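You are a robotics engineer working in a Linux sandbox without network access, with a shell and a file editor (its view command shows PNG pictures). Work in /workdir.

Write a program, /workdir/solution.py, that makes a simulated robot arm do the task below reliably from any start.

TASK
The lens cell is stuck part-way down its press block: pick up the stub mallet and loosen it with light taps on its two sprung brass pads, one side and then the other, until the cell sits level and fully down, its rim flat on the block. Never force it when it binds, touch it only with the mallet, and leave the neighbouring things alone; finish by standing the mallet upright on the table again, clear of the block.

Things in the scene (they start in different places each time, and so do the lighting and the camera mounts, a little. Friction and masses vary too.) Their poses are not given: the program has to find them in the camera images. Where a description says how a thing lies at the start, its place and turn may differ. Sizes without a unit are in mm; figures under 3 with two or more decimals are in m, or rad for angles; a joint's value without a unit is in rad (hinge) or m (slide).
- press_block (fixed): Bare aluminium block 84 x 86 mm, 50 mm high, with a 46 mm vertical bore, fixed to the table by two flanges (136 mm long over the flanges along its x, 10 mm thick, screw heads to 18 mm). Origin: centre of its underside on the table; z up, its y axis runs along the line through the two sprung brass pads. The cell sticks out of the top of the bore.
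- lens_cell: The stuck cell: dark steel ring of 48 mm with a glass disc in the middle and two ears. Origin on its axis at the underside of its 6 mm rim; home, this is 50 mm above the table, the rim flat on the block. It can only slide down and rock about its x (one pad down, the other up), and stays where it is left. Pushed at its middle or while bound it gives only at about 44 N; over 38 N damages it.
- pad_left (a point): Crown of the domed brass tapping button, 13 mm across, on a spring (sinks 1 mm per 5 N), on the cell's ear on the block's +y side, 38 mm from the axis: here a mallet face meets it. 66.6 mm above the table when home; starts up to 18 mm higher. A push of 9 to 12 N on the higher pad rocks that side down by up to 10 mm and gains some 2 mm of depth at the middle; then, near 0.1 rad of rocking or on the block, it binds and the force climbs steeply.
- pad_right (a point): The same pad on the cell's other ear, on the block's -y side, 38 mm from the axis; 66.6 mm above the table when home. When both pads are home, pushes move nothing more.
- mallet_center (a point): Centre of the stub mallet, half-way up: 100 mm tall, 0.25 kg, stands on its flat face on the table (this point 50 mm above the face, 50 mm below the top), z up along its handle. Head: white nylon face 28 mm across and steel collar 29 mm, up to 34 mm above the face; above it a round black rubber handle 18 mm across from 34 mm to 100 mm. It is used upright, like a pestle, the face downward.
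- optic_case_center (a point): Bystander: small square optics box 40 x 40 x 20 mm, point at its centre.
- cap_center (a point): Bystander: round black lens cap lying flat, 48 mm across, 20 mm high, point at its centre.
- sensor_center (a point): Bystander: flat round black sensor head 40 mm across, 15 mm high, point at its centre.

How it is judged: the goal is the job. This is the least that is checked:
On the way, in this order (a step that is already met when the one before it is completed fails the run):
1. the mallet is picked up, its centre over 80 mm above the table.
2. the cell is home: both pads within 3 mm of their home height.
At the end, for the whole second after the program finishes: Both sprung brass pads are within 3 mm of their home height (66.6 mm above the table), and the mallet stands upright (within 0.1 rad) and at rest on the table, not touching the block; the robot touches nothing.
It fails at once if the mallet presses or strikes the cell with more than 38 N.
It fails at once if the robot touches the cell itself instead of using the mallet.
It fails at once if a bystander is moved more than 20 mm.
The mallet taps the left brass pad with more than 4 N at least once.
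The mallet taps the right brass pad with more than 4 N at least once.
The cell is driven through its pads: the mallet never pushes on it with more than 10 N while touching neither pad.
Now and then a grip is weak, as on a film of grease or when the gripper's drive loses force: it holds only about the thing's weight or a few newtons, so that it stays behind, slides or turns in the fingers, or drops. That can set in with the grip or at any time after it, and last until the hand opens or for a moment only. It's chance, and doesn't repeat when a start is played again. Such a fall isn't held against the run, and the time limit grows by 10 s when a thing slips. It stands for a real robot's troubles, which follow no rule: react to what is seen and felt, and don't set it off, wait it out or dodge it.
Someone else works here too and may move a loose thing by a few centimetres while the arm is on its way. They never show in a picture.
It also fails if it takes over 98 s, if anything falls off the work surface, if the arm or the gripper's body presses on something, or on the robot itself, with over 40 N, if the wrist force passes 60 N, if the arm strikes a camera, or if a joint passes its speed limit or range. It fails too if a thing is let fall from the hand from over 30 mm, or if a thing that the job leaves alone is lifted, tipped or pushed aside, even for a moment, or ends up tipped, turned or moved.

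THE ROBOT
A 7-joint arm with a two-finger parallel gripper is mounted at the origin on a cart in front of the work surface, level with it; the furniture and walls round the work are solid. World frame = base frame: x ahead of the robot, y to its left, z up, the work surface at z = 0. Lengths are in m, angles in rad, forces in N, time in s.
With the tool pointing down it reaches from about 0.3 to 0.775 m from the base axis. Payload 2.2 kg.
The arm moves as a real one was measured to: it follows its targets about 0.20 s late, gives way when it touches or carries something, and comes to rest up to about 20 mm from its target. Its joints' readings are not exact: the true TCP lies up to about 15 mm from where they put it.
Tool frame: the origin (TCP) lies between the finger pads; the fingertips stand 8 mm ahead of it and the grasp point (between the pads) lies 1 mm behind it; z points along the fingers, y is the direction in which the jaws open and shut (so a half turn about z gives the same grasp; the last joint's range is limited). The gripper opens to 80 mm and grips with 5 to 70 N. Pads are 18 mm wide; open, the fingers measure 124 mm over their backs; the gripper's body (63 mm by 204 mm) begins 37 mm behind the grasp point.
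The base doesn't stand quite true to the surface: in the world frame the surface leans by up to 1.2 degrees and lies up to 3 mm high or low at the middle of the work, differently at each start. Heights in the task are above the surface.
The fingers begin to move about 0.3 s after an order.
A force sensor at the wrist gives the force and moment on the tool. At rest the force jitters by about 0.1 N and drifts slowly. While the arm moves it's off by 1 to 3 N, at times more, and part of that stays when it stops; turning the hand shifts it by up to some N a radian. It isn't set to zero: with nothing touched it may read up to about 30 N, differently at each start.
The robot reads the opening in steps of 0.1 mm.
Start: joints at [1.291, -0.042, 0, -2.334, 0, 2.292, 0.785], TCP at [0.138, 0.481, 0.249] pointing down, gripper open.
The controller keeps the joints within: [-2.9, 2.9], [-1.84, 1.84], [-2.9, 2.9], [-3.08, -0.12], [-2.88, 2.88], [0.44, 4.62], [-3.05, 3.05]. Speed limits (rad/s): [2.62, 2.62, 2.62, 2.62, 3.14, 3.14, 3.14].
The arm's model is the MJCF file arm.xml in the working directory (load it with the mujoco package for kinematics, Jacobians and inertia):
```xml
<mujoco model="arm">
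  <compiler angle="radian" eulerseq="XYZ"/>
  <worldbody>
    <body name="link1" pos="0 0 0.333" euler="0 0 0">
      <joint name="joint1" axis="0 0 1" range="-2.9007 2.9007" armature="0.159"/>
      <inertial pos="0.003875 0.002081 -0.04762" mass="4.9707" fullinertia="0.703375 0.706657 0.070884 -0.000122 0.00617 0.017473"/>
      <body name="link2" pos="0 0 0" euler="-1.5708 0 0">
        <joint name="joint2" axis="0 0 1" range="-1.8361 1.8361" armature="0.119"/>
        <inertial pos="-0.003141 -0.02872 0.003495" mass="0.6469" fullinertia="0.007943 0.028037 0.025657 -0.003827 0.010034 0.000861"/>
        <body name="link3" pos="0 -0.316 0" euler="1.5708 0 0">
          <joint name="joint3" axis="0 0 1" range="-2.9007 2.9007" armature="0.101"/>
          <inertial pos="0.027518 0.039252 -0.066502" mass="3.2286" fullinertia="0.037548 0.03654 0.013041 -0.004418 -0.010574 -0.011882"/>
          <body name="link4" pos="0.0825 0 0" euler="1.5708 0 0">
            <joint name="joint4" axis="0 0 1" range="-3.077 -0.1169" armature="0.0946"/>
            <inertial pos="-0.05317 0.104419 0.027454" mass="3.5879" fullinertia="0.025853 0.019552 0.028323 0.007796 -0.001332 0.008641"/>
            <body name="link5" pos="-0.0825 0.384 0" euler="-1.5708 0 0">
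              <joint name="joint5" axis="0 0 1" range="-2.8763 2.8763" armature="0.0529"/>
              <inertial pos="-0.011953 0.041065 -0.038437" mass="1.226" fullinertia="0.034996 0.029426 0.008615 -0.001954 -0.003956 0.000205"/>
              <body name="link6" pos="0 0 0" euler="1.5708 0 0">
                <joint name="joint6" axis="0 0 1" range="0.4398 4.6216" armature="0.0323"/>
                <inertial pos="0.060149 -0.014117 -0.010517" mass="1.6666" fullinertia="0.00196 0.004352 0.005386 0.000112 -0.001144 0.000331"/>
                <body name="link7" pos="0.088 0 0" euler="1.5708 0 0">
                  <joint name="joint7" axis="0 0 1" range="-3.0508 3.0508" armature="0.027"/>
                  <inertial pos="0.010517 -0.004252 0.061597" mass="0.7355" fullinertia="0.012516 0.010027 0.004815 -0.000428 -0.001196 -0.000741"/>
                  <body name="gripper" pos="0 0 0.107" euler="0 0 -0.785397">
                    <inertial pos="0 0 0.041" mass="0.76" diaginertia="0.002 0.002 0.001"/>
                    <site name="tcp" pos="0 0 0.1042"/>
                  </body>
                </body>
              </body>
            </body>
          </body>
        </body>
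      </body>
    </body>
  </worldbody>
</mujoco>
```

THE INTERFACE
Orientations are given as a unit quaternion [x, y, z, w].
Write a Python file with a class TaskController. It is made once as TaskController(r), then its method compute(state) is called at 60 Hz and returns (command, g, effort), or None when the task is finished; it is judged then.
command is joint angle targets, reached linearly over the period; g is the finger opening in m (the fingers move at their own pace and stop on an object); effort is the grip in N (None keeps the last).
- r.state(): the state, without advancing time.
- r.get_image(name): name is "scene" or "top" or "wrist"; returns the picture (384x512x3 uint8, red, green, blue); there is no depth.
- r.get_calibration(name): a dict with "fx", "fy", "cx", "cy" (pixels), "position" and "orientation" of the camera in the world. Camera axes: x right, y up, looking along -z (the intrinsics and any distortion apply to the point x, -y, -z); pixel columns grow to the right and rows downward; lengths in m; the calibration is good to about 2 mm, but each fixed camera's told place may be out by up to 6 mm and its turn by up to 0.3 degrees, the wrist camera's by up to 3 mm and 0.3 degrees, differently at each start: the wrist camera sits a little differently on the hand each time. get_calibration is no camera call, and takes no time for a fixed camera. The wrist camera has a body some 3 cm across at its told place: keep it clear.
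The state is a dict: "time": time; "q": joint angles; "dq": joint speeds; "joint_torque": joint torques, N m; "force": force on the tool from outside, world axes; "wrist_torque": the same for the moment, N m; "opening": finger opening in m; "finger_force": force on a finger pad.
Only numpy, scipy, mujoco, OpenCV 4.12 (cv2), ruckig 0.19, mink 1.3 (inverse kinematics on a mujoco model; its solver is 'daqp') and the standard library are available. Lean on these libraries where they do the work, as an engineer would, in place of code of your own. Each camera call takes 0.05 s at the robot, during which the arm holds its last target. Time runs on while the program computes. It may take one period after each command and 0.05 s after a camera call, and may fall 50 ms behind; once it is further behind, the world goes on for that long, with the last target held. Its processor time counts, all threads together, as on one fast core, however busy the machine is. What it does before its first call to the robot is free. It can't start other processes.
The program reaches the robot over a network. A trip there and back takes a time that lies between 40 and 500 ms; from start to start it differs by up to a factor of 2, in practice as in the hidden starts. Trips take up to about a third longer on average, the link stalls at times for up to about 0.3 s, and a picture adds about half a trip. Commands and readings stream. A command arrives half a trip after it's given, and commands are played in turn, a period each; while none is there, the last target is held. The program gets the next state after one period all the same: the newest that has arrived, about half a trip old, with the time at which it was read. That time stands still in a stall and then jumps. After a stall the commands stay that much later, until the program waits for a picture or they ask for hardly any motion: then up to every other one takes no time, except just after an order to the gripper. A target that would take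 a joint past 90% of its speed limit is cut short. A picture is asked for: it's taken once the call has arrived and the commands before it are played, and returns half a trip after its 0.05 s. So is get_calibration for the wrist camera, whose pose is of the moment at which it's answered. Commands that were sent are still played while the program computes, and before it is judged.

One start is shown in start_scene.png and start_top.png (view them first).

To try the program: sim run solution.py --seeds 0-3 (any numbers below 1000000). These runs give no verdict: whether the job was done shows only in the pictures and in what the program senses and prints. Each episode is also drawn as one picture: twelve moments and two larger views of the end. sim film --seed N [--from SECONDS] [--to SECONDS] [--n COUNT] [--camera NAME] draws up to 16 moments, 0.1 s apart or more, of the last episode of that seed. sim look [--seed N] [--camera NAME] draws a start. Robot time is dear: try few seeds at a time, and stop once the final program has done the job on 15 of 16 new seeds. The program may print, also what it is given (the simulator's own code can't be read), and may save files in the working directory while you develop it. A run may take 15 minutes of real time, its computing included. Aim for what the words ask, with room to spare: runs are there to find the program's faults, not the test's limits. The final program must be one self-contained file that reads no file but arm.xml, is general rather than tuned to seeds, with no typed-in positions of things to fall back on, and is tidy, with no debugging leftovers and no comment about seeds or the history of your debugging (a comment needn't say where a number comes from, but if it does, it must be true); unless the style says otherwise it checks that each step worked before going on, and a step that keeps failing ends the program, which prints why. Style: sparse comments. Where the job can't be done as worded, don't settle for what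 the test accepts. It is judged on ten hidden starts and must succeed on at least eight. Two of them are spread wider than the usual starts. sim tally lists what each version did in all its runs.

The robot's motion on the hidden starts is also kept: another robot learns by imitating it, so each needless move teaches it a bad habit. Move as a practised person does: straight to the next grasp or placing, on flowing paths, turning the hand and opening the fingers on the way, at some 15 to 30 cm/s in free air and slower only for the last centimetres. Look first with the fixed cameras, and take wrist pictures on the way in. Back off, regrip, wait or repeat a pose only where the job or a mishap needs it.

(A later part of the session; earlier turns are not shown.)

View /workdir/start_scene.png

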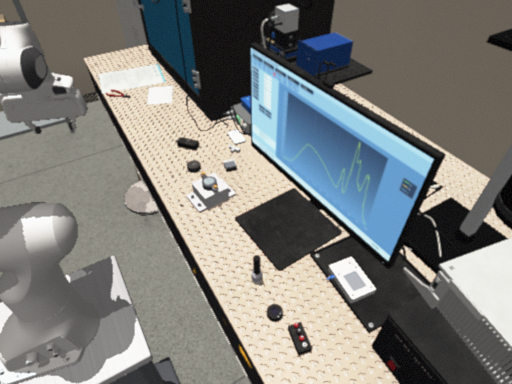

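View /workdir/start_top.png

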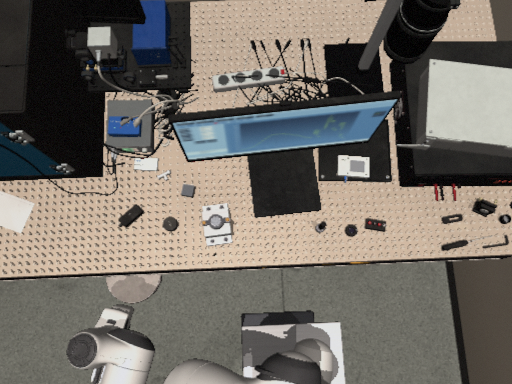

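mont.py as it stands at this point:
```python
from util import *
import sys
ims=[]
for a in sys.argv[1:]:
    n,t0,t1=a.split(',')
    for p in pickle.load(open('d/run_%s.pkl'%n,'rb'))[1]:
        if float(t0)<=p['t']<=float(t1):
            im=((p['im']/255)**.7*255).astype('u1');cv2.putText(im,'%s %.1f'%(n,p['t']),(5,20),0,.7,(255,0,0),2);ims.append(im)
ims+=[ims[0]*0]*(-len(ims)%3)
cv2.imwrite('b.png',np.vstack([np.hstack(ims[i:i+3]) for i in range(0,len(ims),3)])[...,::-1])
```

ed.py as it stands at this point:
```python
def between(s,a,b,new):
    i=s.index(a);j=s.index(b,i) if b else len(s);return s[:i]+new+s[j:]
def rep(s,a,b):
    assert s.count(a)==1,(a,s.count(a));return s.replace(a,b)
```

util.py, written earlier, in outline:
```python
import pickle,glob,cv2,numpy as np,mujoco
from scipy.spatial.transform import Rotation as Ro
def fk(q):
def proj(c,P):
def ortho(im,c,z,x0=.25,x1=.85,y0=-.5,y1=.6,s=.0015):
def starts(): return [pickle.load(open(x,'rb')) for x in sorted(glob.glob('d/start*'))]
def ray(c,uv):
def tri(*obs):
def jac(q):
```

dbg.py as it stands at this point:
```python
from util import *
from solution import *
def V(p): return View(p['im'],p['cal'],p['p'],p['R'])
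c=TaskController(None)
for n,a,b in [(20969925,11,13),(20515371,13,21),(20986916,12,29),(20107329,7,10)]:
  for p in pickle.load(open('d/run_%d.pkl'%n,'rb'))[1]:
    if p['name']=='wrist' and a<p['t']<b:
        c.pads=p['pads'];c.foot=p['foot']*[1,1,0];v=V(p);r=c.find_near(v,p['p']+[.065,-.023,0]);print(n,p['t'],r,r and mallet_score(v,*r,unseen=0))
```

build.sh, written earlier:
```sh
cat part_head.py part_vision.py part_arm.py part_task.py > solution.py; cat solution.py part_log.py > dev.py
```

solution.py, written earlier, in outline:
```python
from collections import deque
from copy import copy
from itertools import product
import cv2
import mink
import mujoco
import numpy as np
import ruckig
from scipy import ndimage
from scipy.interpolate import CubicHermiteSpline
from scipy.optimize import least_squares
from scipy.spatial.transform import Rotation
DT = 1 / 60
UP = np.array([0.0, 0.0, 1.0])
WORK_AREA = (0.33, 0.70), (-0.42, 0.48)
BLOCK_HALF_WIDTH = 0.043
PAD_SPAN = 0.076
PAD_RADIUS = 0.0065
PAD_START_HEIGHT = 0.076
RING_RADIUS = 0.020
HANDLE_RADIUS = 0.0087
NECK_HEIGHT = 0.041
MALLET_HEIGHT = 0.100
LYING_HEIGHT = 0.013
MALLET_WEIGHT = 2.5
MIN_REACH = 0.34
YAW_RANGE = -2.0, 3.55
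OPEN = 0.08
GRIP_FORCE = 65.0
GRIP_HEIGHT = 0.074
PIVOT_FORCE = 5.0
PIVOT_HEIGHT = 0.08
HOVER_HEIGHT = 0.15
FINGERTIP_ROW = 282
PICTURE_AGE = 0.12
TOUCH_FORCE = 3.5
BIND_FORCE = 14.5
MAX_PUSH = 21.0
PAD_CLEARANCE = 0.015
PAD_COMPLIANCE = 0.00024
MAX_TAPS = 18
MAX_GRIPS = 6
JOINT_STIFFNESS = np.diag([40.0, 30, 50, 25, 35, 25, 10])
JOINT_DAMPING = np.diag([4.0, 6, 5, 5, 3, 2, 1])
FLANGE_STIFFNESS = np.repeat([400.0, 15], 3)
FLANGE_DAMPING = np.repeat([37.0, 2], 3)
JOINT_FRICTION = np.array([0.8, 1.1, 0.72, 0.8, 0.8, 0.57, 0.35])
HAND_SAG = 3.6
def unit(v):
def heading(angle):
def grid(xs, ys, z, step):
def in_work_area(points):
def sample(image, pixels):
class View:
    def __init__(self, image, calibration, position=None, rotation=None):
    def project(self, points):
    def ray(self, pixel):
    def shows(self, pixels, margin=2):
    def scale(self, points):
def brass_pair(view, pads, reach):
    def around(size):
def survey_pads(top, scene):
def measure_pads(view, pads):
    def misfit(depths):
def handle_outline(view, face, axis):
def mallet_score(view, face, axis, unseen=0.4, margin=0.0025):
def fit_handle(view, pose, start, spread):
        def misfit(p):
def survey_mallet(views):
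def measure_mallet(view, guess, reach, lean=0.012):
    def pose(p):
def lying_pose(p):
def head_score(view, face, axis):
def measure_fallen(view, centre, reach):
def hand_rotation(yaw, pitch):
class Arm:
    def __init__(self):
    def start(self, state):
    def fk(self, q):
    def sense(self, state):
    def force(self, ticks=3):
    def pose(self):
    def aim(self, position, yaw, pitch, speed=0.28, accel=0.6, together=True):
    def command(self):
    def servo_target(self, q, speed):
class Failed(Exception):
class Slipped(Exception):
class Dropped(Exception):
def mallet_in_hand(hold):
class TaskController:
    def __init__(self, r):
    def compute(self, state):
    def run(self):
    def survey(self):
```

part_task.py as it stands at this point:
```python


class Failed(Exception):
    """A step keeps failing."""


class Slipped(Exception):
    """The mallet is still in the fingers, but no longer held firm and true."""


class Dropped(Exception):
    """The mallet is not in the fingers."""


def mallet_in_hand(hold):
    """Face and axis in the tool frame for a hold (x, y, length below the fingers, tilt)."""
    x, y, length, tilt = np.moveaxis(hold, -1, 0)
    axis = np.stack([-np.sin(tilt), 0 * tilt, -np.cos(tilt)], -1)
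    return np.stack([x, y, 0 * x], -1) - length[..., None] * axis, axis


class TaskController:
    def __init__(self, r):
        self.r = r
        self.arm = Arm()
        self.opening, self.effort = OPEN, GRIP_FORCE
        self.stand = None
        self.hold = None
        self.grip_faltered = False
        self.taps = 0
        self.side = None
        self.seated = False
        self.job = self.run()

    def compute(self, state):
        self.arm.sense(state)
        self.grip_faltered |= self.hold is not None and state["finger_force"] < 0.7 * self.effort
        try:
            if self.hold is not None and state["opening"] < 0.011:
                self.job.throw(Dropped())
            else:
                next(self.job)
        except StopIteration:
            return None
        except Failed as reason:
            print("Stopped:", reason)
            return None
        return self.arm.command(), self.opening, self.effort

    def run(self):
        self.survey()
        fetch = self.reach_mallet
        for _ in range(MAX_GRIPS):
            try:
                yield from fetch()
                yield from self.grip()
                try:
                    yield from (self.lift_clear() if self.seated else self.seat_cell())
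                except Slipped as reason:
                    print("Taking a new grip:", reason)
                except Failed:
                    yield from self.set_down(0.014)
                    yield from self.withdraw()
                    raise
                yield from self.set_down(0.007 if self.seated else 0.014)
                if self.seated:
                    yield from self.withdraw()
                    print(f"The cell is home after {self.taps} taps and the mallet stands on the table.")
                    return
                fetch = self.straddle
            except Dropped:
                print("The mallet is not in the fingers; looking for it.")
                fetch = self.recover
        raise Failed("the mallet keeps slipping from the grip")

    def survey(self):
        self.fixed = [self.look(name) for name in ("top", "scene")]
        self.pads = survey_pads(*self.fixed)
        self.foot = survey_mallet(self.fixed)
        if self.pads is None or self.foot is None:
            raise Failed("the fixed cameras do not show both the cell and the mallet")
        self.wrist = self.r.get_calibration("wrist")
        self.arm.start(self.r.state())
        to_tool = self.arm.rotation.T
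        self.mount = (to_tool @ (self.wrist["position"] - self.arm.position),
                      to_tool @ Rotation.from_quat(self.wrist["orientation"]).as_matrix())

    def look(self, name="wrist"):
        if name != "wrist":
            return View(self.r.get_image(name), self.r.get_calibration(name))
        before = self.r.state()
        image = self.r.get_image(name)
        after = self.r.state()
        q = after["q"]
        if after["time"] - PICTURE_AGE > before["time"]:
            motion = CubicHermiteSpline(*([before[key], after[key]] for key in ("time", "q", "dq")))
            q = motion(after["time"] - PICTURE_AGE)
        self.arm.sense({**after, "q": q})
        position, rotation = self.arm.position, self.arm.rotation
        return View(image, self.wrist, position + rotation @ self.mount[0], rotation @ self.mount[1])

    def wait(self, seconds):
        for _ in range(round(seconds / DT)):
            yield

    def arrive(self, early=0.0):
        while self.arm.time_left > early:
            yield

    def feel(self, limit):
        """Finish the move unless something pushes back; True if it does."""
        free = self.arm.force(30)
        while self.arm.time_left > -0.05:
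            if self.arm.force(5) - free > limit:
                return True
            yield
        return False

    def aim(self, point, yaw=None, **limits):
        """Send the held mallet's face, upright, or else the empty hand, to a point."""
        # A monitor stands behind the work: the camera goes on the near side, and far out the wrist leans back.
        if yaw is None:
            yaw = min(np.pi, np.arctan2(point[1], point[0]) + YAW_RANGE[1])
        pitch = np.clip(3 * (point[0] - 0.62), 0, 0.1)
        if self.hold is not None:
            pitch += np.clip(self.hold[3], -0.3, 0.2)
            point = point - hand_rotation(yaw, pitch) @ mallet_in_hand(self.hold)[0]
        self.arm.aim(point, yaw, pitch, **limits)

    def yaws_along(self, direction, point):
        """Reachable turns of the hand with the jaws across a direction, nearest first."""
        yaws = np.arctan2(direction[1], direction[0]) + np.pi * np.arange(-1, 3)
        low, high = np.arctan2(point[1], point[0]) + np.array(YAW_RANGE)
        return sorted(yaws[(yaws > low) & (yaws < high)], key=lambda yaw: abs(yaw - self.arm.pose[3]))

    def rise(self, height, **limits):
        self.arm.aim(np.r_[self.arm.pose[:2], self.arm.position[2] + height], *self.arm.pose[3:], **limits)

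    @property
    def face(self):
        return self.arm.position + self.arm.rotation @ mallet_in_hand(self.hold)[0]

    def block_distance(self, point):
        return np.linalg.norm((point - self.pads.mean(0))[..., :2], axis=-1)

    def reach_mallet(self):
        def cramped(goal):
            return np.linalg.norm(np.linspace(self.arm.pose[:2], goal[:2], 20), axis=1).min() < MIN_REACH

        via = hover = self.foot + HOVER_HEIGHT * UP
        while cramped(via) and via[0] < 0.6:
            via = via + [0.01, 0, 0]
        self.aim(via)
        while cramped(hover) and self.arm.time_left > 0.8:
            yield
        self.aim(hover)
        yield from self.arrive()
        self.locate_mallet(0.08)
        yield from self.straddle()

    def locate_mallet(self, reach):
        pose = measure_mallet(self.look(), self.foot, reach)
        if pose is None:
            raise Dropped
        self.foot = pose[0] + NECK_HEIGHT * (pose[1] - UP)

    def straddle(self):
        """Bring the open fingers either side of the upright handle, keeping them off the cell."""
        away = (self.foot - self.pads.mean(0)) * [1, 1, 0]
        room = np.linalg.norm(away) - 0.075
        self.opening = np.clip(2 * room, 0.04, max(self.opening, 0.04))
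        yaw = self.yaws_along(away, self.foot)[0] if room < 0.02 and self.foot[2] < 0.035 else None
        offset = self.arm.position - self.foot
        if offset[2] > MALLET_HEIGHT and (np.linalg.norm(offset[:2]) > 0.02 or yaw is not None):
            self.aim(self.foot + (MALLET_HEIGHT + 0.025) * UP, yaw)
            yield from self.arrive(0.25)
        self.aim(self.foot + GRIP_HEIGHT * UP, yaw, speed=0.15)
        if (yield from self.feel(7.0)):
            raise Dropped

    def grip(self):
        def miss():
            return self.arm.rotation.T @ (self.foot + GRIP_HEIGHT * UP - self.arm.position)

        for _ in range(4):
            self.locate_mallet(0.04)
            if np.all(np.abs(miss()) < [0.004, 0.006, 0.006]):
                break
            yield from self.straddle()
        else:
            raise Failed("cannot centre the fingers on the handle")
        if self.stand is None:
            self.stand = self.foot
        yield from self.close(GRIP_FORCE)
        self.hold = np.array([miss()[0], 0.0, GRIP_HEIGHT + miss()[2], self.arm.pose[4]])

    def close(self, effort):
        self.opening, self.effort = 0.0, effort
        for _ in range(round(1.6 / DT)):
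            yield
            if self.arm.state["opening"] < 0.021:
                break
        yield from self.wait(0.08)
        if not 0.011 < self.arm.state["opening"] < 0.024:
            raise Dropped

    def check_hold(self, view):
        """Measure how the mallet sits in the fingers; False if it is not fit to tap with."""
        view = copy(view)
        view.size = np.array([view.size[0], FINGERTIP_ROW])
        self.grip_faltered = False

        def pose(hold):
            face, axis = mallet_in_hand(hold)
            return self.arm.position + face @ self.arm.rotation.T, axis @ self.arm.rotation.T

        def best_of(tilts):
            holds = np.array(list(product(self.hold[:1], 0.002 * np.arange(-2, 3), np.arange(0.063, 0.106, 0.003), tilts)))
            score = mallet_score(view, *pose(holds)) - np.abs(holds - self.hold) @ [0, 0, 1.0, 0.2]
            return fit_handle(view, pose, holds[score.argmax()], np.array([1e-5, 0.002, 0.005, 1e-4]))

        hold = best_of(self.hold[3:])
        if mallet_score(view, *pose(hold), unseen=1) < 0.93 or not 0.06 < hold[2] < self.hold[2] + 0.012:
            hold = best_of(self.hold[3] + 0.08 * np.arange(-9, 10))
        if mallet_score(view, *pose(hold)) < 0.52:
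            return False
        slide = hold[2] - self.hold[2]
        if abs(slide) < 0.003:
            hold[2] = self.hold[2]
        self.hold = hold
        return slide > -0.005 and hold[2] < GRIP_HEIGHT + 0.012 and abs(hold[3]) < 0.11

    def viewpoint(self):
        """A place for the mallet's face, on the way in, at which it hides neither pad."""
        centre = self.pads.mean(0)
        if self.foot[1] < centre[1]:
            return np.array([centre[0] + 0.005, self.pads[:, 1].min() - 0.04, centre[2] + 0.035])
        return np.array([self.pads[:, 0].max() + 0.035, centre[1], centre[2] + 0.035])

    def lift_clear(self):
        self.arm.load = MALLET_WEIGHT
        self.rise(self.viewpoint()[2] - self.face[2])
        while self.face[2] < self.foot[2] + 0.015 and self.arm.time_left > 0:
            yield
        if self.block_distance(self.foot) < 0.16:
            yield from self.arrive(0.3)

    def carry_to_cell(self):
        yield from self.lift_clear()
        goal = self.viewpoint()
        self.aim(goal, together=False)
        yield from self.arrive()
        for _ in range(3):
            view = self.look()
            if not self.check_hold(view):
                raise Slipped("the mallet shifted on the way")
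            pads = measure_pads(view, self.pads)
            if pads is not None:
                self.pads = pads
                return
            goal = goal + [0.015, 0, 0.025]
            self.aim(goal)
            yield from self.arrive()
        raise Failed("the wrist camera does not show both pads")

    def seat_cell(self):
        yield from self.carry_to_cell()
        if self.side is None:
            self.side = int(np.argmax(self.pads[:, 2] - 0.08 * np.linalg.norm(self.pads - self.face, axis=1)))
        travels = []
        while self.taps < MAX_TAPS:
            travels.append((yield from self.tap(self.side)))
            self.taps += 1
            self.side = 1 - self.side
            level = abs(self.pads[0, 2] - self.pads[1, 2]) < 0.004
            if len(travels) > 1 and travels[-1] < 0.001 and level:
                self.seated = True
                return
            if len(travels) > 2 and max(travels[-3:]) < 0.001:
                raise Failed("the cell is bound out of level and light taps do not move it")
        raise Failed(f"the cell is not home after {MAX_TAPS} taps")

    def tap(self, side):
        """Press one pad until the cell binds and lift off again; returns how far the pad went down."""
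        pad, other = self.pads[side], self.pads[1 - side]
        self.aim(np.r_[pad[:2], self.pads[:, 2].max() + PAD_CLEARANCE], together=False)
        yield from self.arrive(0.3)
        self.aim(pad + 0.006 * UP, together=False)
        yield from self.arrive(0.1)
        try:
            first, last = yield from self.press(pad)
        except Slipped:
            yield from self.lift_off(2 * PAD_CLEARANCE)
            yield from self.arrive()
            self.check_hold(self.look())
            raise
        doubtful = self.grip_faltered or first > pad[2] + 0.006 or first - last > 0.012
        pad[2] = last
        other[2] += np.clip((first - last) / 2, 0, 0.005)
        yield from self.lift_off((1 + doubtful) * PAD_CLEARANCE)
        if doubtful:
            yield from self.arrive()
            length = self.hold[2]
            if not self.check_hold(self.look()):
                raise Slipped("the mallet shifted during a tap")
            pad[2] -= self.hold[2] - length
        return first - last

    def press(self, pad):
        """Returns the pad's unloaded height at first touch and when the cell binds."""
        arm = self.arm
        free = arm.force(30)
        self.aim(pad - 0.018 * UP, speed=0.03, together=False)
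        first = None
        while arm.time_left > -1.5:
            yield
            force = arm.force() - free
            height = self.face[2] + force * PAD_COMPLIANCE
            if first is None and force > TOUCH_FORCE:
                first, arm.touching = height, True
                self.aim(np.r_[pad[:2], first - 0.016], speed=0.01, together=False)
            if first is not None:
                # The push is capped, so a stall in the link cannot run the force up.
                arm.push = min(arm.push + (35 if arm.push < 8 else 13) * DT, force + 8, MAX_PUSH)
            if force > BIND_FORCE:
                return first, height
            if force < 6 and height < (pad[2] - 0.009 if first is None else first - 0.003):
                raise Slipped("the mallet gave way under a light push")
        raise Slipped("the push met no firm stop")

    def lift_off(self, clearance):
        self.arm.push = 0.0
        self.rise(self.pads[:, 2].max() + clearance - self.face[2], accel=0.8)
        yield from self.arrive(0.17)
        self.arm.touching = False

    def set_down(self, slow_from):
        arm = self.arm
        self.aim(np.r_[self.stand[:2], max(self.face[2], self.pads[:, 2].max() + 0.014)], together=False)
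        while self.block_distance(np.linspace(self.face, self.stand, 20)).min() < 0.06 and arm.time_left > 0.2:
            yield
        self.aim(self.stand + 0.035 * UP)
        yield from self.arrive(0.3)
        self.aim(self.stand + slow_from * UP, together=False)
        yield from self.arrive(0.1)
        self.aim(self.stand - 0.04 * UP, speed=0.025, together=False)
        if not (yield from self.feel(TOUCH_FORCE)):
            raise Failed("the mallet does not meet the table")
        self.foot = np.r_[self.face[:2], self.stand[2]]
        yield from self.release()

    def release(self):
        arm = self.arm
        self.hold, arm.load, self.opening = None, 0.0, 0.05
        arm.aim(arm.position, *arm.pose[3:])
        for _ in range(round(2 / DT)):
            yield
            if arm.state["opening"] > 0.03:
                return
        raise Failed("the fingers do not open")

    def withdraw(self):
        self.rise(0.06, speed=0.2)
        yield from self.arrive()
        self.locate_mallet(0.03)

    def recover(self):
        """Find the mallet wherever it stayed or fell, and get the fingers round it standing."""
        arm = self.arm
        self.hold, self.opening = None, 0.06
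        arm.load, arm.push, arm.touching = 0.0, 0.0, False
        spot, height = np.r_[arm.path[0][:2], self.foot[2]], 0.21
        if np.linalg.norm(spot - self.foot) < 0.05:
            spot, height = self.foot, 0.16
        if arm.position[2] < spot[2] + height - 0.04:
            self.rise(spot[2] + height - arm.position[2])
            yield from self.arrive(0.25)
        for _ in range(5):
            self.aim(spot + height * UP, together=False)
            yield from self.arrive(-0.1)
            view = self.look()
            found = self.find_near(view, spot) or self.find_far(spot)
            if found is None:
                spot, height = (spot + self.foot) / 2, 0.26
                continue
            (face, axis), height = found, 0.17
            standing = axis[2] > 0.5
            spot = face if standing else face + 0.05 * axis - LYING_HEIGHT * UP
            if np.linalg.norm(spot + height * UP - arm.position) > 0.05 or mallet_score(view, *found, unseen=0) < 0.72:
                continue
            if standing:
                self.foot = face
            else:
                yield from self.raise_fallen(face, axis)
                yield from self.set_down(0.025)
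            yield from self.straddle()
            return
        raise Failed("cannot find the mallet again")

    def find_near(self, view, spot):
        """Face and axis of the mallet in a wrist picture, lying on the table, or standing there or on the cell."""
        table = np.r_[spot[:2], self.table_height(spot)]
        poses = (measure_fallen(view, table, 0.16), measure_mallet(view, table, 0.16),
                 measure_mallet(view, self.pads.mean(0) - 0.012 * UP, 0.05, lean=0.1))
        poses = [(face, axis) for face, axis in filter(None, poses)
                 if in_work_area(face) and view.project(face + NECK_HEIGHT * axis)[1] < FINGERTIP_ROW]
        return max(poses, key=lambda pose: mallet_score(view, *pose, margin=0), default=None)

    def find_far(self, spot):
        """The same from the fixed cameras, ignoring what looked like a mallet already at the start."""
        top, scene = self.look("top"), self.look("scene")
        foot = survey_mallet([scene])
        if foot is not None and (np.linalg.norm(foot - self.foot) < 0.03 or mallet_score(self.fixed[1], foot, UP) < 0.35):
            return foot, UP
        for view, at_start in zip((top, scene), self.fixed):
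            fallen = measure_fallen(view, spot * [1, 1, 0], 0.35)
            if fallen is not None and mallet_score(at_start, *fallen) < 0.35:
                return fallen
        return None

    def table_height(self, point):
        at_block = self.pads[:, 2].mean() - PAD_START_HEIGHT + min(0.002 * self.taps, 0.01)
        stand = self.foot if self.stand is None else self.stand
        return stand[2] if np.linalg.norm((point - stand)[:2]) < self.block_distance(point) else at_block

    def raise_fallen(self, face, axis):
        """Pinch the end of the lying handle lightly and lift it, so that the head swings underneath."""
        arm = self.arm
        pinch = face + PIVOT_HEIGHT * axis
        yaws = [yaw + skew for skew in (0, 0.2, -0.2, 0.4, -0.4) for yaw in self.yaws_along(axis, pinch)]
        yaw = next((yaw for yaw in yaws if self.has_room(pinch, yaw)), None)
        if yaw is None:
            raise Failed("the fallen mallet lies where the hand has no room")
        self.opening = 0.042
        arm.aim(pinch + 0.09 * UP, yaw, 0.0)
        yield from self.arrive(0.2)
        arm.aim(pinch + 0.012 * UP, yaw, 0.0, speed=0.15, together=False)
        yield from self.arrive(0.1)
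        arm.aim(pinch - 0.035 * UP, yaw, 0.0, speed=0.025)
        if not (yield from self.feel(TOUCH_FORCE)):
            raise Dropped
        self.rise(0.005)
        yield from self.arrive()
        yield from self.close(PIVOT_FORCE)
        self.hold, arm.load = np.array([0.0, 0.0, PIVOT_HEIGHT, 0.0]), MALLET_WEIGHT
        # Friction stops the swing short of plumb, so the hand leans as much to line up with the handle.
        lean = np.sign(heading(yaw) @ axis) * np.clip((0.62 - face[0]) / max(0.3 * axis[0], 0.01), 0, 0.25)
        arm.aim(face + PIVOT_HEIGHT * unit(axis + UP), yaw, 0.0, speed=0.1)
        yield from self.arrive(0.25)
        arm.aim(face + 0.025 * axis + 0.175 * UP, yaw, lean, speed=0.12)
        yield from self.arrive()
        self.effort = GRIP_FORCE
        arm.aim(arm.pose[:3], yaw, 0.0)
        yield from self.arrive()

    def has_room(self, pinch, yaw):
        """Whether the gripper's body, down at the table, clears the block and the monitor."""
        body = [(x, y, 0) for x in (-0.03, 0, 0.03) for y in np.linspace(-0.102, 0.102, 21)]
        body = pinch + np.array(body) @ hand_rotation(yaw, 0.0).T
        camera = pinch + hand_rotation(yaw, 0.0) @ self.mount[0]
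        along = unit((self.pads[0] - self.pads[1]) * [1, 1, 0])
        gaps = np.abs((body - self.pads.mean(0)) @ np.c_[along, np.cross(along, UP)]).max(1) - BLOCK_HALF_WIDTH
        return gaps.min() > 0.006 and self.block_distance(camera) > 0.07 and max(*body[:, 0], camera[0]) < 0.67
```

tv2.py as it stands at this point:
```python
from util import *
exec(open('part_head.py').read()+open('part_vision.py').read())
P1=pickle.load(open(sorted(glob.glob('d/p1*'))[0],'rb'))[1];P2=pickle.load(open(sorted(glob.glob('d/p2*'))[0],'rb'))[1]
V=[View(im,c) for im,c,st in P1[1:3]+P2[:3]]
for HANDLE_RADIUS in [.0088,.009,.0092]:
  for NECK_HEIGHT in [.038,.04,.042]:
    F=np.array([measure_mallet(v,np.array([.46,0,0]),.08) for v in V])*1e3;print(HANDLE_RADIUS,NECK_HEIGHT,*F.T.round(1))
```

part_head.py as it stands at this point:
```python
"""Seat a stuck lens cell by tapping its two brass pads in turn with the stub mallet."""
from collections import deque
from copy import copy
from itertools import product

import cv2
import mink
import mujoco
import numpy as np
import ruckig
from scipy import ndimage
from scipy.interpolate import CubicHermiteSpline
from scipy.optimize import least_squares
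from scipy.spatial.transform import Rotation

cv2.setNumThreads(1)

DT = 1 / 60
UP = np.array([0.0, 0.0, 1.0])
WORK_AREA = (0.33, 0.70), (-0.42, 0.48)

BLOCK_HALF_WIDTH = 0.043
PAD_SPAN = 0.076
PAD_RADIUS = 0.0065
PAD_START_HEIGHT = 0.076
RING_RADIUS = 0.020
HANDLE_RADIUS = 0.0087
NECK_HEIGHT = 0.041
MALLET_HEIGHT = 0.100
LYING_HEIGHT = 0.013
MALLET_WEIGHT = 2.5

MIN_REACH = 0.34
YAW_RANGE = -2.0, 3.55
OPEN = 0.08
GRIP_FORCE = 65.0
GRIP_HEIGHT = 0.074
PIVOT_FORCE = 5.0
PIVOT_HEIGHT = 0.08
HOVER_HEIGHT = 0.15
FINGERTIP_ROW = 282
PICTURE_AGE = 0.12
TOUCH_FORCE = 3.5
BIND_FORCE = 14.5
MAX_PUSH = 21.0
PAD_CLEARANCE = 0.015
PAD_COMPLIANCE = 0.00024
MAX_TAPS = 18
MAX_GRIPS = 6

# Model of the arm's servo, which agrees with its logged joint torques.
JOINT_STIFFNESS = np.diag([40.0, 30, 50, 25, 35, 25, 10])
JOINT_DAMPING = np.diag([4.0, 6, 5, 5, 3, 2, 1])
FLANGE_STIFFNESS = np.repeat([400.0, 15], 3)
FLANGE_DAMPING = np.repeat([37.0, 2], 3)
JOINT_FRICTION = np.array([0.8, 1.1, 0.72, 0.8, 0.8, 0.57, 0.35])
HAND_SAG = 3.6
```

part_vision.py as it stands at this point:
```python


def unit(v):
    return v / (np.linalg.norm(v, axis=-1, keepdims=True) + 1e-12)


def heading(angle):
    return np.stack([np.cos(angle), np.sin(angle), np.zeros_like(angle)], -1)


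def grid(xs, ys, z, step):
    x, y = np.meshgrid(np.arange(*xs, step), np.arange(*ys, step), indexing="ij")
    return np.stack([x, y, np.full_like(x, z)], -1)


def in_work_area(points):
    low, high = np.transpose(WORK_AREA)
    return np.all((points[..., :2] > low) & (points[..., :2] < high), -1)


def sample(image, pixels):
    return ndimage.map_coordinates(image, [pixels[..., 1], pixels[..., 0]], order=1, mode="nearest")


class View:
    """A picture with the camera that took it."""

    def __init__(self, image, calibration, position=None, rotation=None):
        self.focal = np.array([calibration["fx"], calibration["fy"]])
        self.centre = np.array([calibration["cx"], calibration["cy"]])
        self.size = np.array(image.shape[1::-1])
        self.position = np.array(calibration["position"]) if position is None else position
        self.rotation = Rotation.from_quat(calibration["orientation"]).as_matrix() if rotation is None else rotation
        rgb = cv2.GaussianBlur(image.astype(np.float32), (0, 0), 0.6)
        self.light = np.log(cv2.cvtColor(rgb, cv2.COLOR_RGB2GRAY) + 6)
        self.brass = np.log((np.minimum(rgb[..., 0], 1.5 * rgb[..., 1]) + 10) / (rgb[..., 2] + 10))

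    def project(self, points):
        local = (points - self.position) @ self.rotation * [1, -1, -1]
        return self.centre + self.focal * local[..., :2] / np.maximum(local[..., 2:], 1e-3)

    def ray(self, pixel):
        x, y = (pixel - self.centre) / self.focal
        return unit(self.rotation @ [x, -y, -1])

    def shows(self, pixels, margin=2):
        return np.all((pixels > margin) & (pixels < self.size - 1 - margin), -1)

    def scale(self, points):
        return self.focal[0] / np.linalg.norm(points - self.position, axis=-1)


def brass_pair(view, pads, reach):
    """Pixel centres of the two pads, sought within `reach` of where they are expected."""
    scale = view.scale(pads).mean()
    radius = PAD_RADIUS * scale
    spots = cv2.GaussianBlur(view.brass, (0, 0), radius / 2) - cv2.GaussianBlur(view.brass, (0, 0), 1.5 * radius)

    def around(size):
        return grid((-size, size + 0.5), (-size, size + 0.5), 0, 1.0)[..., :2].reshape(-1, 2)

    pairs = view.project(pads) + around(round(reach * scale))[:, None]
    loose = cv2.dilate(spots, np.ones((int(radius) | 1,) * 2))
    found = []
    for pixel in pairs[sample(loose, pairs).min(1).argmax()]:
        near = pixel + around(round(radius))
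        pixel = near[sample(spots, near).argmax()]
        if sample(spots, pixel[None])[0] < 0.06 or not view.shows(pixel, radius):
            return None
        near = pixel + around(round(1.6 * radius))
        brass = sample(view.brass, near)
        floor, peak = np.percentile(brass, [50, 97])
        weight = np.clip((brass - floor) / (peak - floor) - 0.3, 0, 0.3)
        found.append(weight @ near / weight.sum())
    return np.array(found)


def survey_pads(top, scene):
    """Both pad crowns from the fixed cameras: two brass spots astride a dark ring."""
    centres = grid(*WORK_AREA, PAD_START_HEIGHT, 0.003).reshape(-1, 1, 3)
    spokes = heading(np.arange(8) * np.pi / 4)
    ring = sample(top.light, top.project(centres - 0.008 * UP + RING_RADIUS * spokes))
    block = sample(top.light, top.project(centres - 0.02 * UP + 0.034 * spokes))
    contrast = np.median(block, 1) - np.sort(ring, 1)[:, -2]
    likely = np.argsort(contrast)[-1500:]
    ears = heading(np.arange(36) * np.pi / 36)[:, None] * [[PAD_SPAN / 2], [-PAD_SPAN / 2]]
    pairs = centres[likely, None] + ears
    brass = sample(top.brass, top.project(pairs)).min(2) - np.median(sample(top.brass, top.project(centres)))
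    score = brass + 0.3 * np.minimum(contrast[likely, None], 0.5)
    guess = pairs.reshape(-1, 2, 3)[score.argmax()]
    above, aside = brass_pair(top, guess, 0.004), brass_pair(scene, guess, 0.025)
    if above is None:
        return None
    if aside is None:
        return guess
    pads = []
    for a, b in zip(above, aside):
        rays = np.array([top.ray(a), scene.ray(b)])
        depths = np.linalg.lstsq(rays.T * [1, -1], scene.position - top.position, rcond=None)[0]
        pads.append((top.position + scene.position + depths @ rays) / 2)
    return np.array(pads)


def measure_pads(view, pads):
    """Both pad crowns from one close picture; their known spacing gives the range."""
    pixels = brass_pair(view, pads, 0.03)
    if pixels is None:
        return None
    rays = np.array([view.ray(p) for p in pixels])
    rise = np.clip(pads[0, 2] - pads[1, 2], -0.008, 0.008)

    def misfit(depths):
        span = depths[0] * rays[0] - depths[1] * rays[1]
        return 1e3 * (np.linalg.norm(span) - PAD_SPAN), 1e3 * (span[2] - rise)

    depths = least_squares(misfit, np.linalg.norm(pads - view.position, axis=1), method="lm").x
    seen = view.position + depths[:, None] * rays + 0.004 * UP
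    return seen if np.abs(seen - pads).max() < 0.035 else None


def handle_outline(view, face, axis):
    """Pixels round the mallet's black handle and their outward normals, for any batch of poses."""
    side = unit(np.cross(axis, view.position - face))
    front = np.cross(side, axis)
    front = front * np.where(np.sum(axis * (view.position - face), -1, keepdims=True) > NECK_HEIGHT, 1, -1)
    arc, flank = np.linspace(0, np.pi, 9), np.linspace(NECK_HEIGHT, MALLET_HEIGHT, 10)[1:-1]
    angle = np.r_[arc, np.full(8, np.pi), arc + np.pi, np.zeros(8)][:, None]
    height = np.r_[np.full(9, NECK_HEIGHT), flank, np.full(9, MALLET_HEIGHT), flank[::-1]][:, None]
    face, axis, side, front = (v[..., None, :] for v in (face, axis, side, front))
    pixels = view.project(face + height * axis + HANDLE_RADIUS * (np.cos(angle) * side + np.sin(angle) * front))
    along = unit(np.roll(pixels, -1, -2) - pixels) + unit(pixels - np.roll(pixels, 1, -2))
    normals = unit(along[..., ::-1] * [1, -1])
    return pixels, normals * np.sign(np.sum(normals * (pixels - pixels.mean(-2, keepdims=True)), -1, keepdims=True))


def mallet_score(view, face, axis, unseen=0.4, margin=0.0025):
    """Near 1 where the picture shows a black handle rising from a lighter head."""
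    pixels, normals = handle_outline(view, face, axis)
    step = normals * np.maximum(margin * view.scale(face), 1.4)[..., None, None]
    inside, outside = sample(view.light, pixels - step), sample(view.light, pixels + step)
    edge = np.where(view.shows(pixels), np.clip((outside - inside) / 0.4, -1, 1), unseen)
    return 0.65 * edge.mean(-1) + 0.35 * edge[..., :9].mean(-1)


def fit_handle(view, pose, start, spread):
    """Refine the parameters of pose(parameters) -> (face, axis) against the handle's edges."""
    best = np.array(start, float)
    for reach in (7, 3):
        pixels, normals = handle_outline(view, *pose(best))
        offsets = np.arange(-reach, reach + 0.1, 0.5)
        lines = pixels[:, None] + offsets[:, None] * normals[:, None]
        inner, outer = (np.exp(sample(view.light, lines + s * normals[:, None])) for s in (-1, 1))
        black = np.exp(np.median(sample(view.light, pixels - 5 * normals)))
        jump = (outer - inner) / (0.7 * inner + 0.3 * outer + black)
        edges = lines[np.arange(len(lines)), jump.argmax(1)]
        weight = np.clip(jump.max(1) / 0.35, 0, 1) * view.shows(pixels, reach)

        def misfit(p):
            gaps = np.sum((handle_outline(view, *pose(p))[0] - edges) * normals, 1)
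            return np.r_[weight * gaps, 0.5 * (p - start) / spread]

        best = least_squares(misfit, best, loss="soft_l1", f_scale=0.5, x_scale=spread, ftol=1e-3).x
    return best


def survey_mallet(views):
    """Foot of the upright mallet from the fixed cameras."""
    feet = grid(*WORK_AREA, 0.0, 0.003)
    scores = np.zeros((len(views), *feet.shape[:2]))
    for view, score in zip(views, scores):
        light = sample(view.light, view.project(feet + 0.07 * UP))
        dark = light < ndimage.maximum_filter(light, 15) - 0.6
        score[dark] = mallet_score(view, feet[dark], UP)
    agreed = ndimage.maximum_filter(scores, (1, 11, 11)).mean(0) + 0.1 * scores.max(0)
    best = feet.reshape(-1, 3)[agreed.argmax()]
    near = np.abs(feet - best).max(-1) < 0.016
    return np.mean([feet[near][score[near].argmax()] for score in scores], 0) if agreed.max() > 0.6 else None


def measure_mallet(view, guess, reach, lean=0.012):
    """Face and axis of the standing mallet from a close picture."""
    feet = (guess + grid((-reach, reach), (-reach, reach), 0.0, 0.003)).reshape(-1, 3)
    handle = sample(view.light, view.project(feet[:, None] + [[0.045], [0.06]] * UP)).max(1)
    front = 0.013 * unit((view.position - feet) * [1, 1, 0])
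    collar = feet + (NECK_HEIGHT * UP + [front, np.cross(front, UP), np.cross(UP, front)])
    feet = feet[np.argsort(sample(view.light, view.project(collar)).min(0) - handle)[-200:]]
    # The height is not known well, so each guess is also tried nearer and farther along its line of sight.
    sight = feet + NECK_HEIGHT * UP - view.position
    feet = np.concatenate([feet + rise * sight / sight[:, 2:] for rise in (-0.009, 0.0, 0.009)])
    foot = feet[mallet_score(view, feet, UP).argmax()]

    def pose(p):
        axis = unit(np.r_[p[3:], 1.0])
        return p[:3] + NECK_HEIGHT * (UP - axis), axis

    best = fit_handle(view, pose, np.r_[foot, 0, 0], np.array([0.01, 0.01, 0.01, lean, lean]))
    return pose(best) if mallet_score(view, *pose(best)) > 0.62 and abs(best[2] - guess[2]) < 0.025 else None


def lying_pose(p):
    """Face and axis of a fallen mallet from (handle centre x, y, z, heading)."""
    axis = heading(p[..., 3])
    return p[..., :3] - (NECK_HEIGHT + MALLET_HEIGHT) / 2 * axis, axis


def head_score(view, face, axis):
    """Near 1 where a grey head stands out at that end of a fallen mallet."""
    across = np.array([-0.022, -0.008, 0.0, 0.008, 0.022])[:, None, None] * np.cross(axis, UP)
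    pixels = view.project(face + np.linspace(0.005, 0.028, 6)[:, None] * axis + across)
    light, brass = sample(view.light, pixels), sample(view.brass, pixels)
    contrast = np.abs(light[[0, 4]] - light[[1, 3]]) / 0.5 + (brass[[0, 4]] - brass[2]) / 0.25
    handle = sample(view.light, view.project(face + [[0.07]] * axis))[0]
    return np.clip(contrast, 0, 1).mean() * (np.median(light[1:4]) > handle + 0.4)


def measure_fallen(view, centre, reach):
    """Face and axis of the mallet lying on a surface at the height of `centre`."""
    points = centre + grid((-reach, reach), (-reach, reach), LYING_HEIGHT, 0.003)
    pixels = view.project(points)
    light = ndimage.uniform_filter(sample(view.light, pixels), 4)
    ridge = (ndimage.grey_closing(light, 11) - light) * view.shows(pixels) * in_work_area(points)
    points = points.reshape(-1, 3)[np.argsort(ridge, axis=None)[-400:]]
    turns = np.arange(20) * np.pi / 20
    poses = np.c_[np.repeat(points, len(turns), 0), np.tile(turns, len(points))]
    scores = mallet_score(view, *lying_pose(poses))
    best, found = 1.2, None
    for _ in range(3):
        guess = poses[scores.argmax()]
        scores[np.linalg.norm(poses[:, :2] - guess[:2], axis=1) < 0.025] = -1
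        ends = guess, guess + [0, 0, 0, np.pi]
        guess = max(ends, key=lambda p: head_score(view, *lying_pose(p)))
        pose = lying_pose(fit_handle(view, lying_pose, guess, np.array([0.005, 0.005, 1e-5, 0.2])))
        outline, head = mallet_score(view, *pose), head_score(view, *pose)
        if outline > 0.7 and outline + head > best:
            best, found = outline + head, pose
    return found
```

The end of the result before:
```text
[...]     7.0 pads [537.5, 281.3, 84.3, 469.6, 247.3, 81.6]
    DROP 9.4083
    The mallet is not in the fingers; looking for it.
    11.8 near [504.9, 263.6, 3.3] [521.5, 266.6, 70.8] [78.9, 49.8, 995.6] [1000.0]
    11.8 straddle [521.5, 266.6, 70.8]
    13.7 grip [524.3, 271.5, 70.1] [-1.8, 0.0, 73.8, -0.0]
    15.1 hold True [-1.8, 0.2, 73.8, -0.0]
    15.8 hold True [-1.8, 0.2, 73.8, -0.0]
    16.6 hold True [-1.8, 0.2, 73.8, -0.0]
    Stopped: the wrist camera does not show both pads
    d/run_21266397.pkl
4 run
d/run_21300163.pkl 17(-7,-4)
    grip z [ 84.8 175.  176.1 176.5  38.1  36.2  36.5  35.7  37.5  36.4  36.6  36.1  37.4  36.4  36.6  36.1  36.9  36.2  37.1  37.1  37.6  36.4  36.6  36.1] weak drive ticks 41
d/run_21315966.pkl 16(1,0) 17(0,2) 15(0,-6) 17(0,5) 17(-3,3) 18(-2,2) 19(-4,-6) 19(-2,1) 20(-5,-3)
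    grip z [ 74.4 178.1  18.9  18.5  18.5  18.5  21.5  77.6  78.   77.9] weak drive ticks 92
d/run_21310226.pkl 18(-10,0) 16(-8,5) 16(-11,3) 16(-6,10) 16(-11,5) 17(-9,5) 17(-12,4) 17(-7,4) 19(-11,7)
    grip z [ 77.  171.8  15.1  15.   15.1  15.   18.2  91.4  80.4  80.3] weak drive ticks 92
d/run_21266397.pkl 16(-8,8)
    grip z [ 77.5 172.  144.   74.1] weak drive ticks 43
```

```bash
cd /workdir; python mont.py 21266397,15,16 21300163,22,23 21315966,14,14.5
```

View /workdir/b.png

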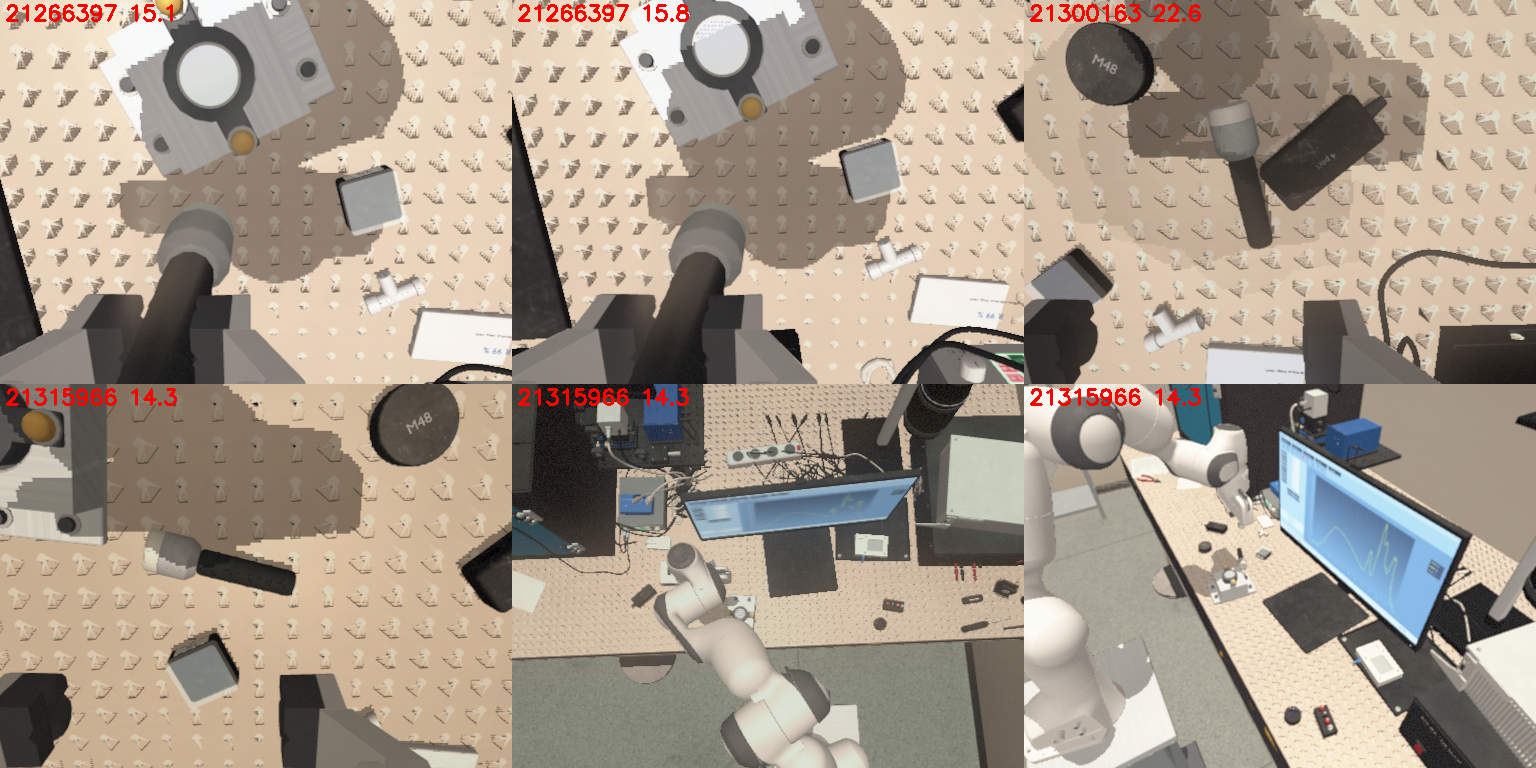

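```bash
cd /workdir; python - <<'E'
from ed import *
s=open('part_task.py').read()
s=between(s,"        if self.foot[1] < centre[1]:","    def lift_clear",'''        return np.array([centre[0] + 0.005, self.pads[:, 1].min() - 0.04, centre[2] + 0.035])

''')
s=rep(s,"goal + [0.015, 0, 0.025]","goal + [0, -0.015, 0.025]")
s=rep(s,'''                self.pads = pads
''','''                self.pads = pads if self.taps == 0 else np.c_[self.pads[:, :2], pads[:, 2]]
''')
s=rep(s,"def locate_mallet(self, reach):\n        pose = measure_mallet(self.look(), self.foot, reach)","def locate_mallet(self, reach, **doubt):\n        pose = measure_mallet(self.look(), self.foot, reach, **doubt)")
s=rep(s,"self.locate_mallet(0.04)","self.locate_mallet(0.05, height=1e-4, lean=0.004)")
s=rep(s,"self.opening = 0.042","self.opening = 0.038")
s=rep(s,"        self.pads = survey_pads(*self.fixed)\n","        self.pads = survey_pads(*self.fixed)\n")
s=rep(s,'''        self.wrist = self.r.get_cal''','''        self.pads[:, 2] += PAD_START_HEIGHT - self.pads[:, 2].mean()
        self.wrist = self.r.get_cal''')
s=rep(s,"min(0.002 * self.taps, 0.01)","min(0.002 * self.taps, 0.012)")
open('part_task.py','w').write(s)
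s=open('part_head.py').read()
s=rep(s,"PAD_START_HEIGHT = 0.076","PAD_START_HEIGHT = 0.078")
open('part_head.py','w').write(s)
s=open('part_vision.py').read()
s=rep(s,"reach, lean=0.012):","reach, height=0.009, lean=0.012):")
s=rep(s,"from a close picture.\"\"\"\n    feet","from a close picture, given how far each may be off.\"\"\"\n    feet")
s=rep(s,"(-0.009, 0.0, 0.009)","(-height, 0.0, height)")
s=rep(s,"0.01, lean, lean]","height, lean, lean]")
s=rep(s,"# The height is not known well, so each guess is also","# Each guess is also")
open('part_vision.py','w').write(s)
E
sh build.sh; cat > dbg.py <<'E'
from util import *
import solution as S
from solution import *
def V(p): return View(p['im'],p['cal'],p['p'],p['R'])
p=[p for p in pickle.load(open('d/run_21315966.pkl','rb'))[1] if p['name']=='wrist' and 14<p['t']<14.5][0]
hs=S.head_score
def spy(v,f,a): r=hs(v,f,a);print(f,a,r,mallet_score(v,f,a));return r
S.head_score=spy
print(measure_fallen(V(p),np.array([.5356,.3045,.0098]),.16))
E
python dbg.py
```

```text
[0.5326 0.2519 0.0228] [0.1564 0.9877 0.    ] 0.9851361 0.8054923
[0.5546 0.3911 0.0228] [-0.1564 -0.9877  0.    ] 0.1097986 0.8748698
[0.5269 0.254  0.0228] [0.2492 0.9685 0.    ] 0.9791505 0.52227706
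[0.5841 0.3665 0.0228] [1. 0. 0.] 0.064684205 0.70763373
[0.7251 0.3665 0.0228] [-1.  0.  0.] 0.0 0.4042068
[0.5869 0.3645 0.0228] [0.9993 0.0381 0.    ] 0.09086639 0.6531154
[0.5128 0.2275 0.0228] [0.309  0.9511 0.    ] 0.21284674 0.68843937
[0.5564 0.3615 0.0228] [-0.309  -0.9511  0.    ] 0.8529956 0.5679494
[0.5579 0.3589 0.0228] [-0.3261 -0.9453  0.    ] 0.94182354 0.50737214
None
```

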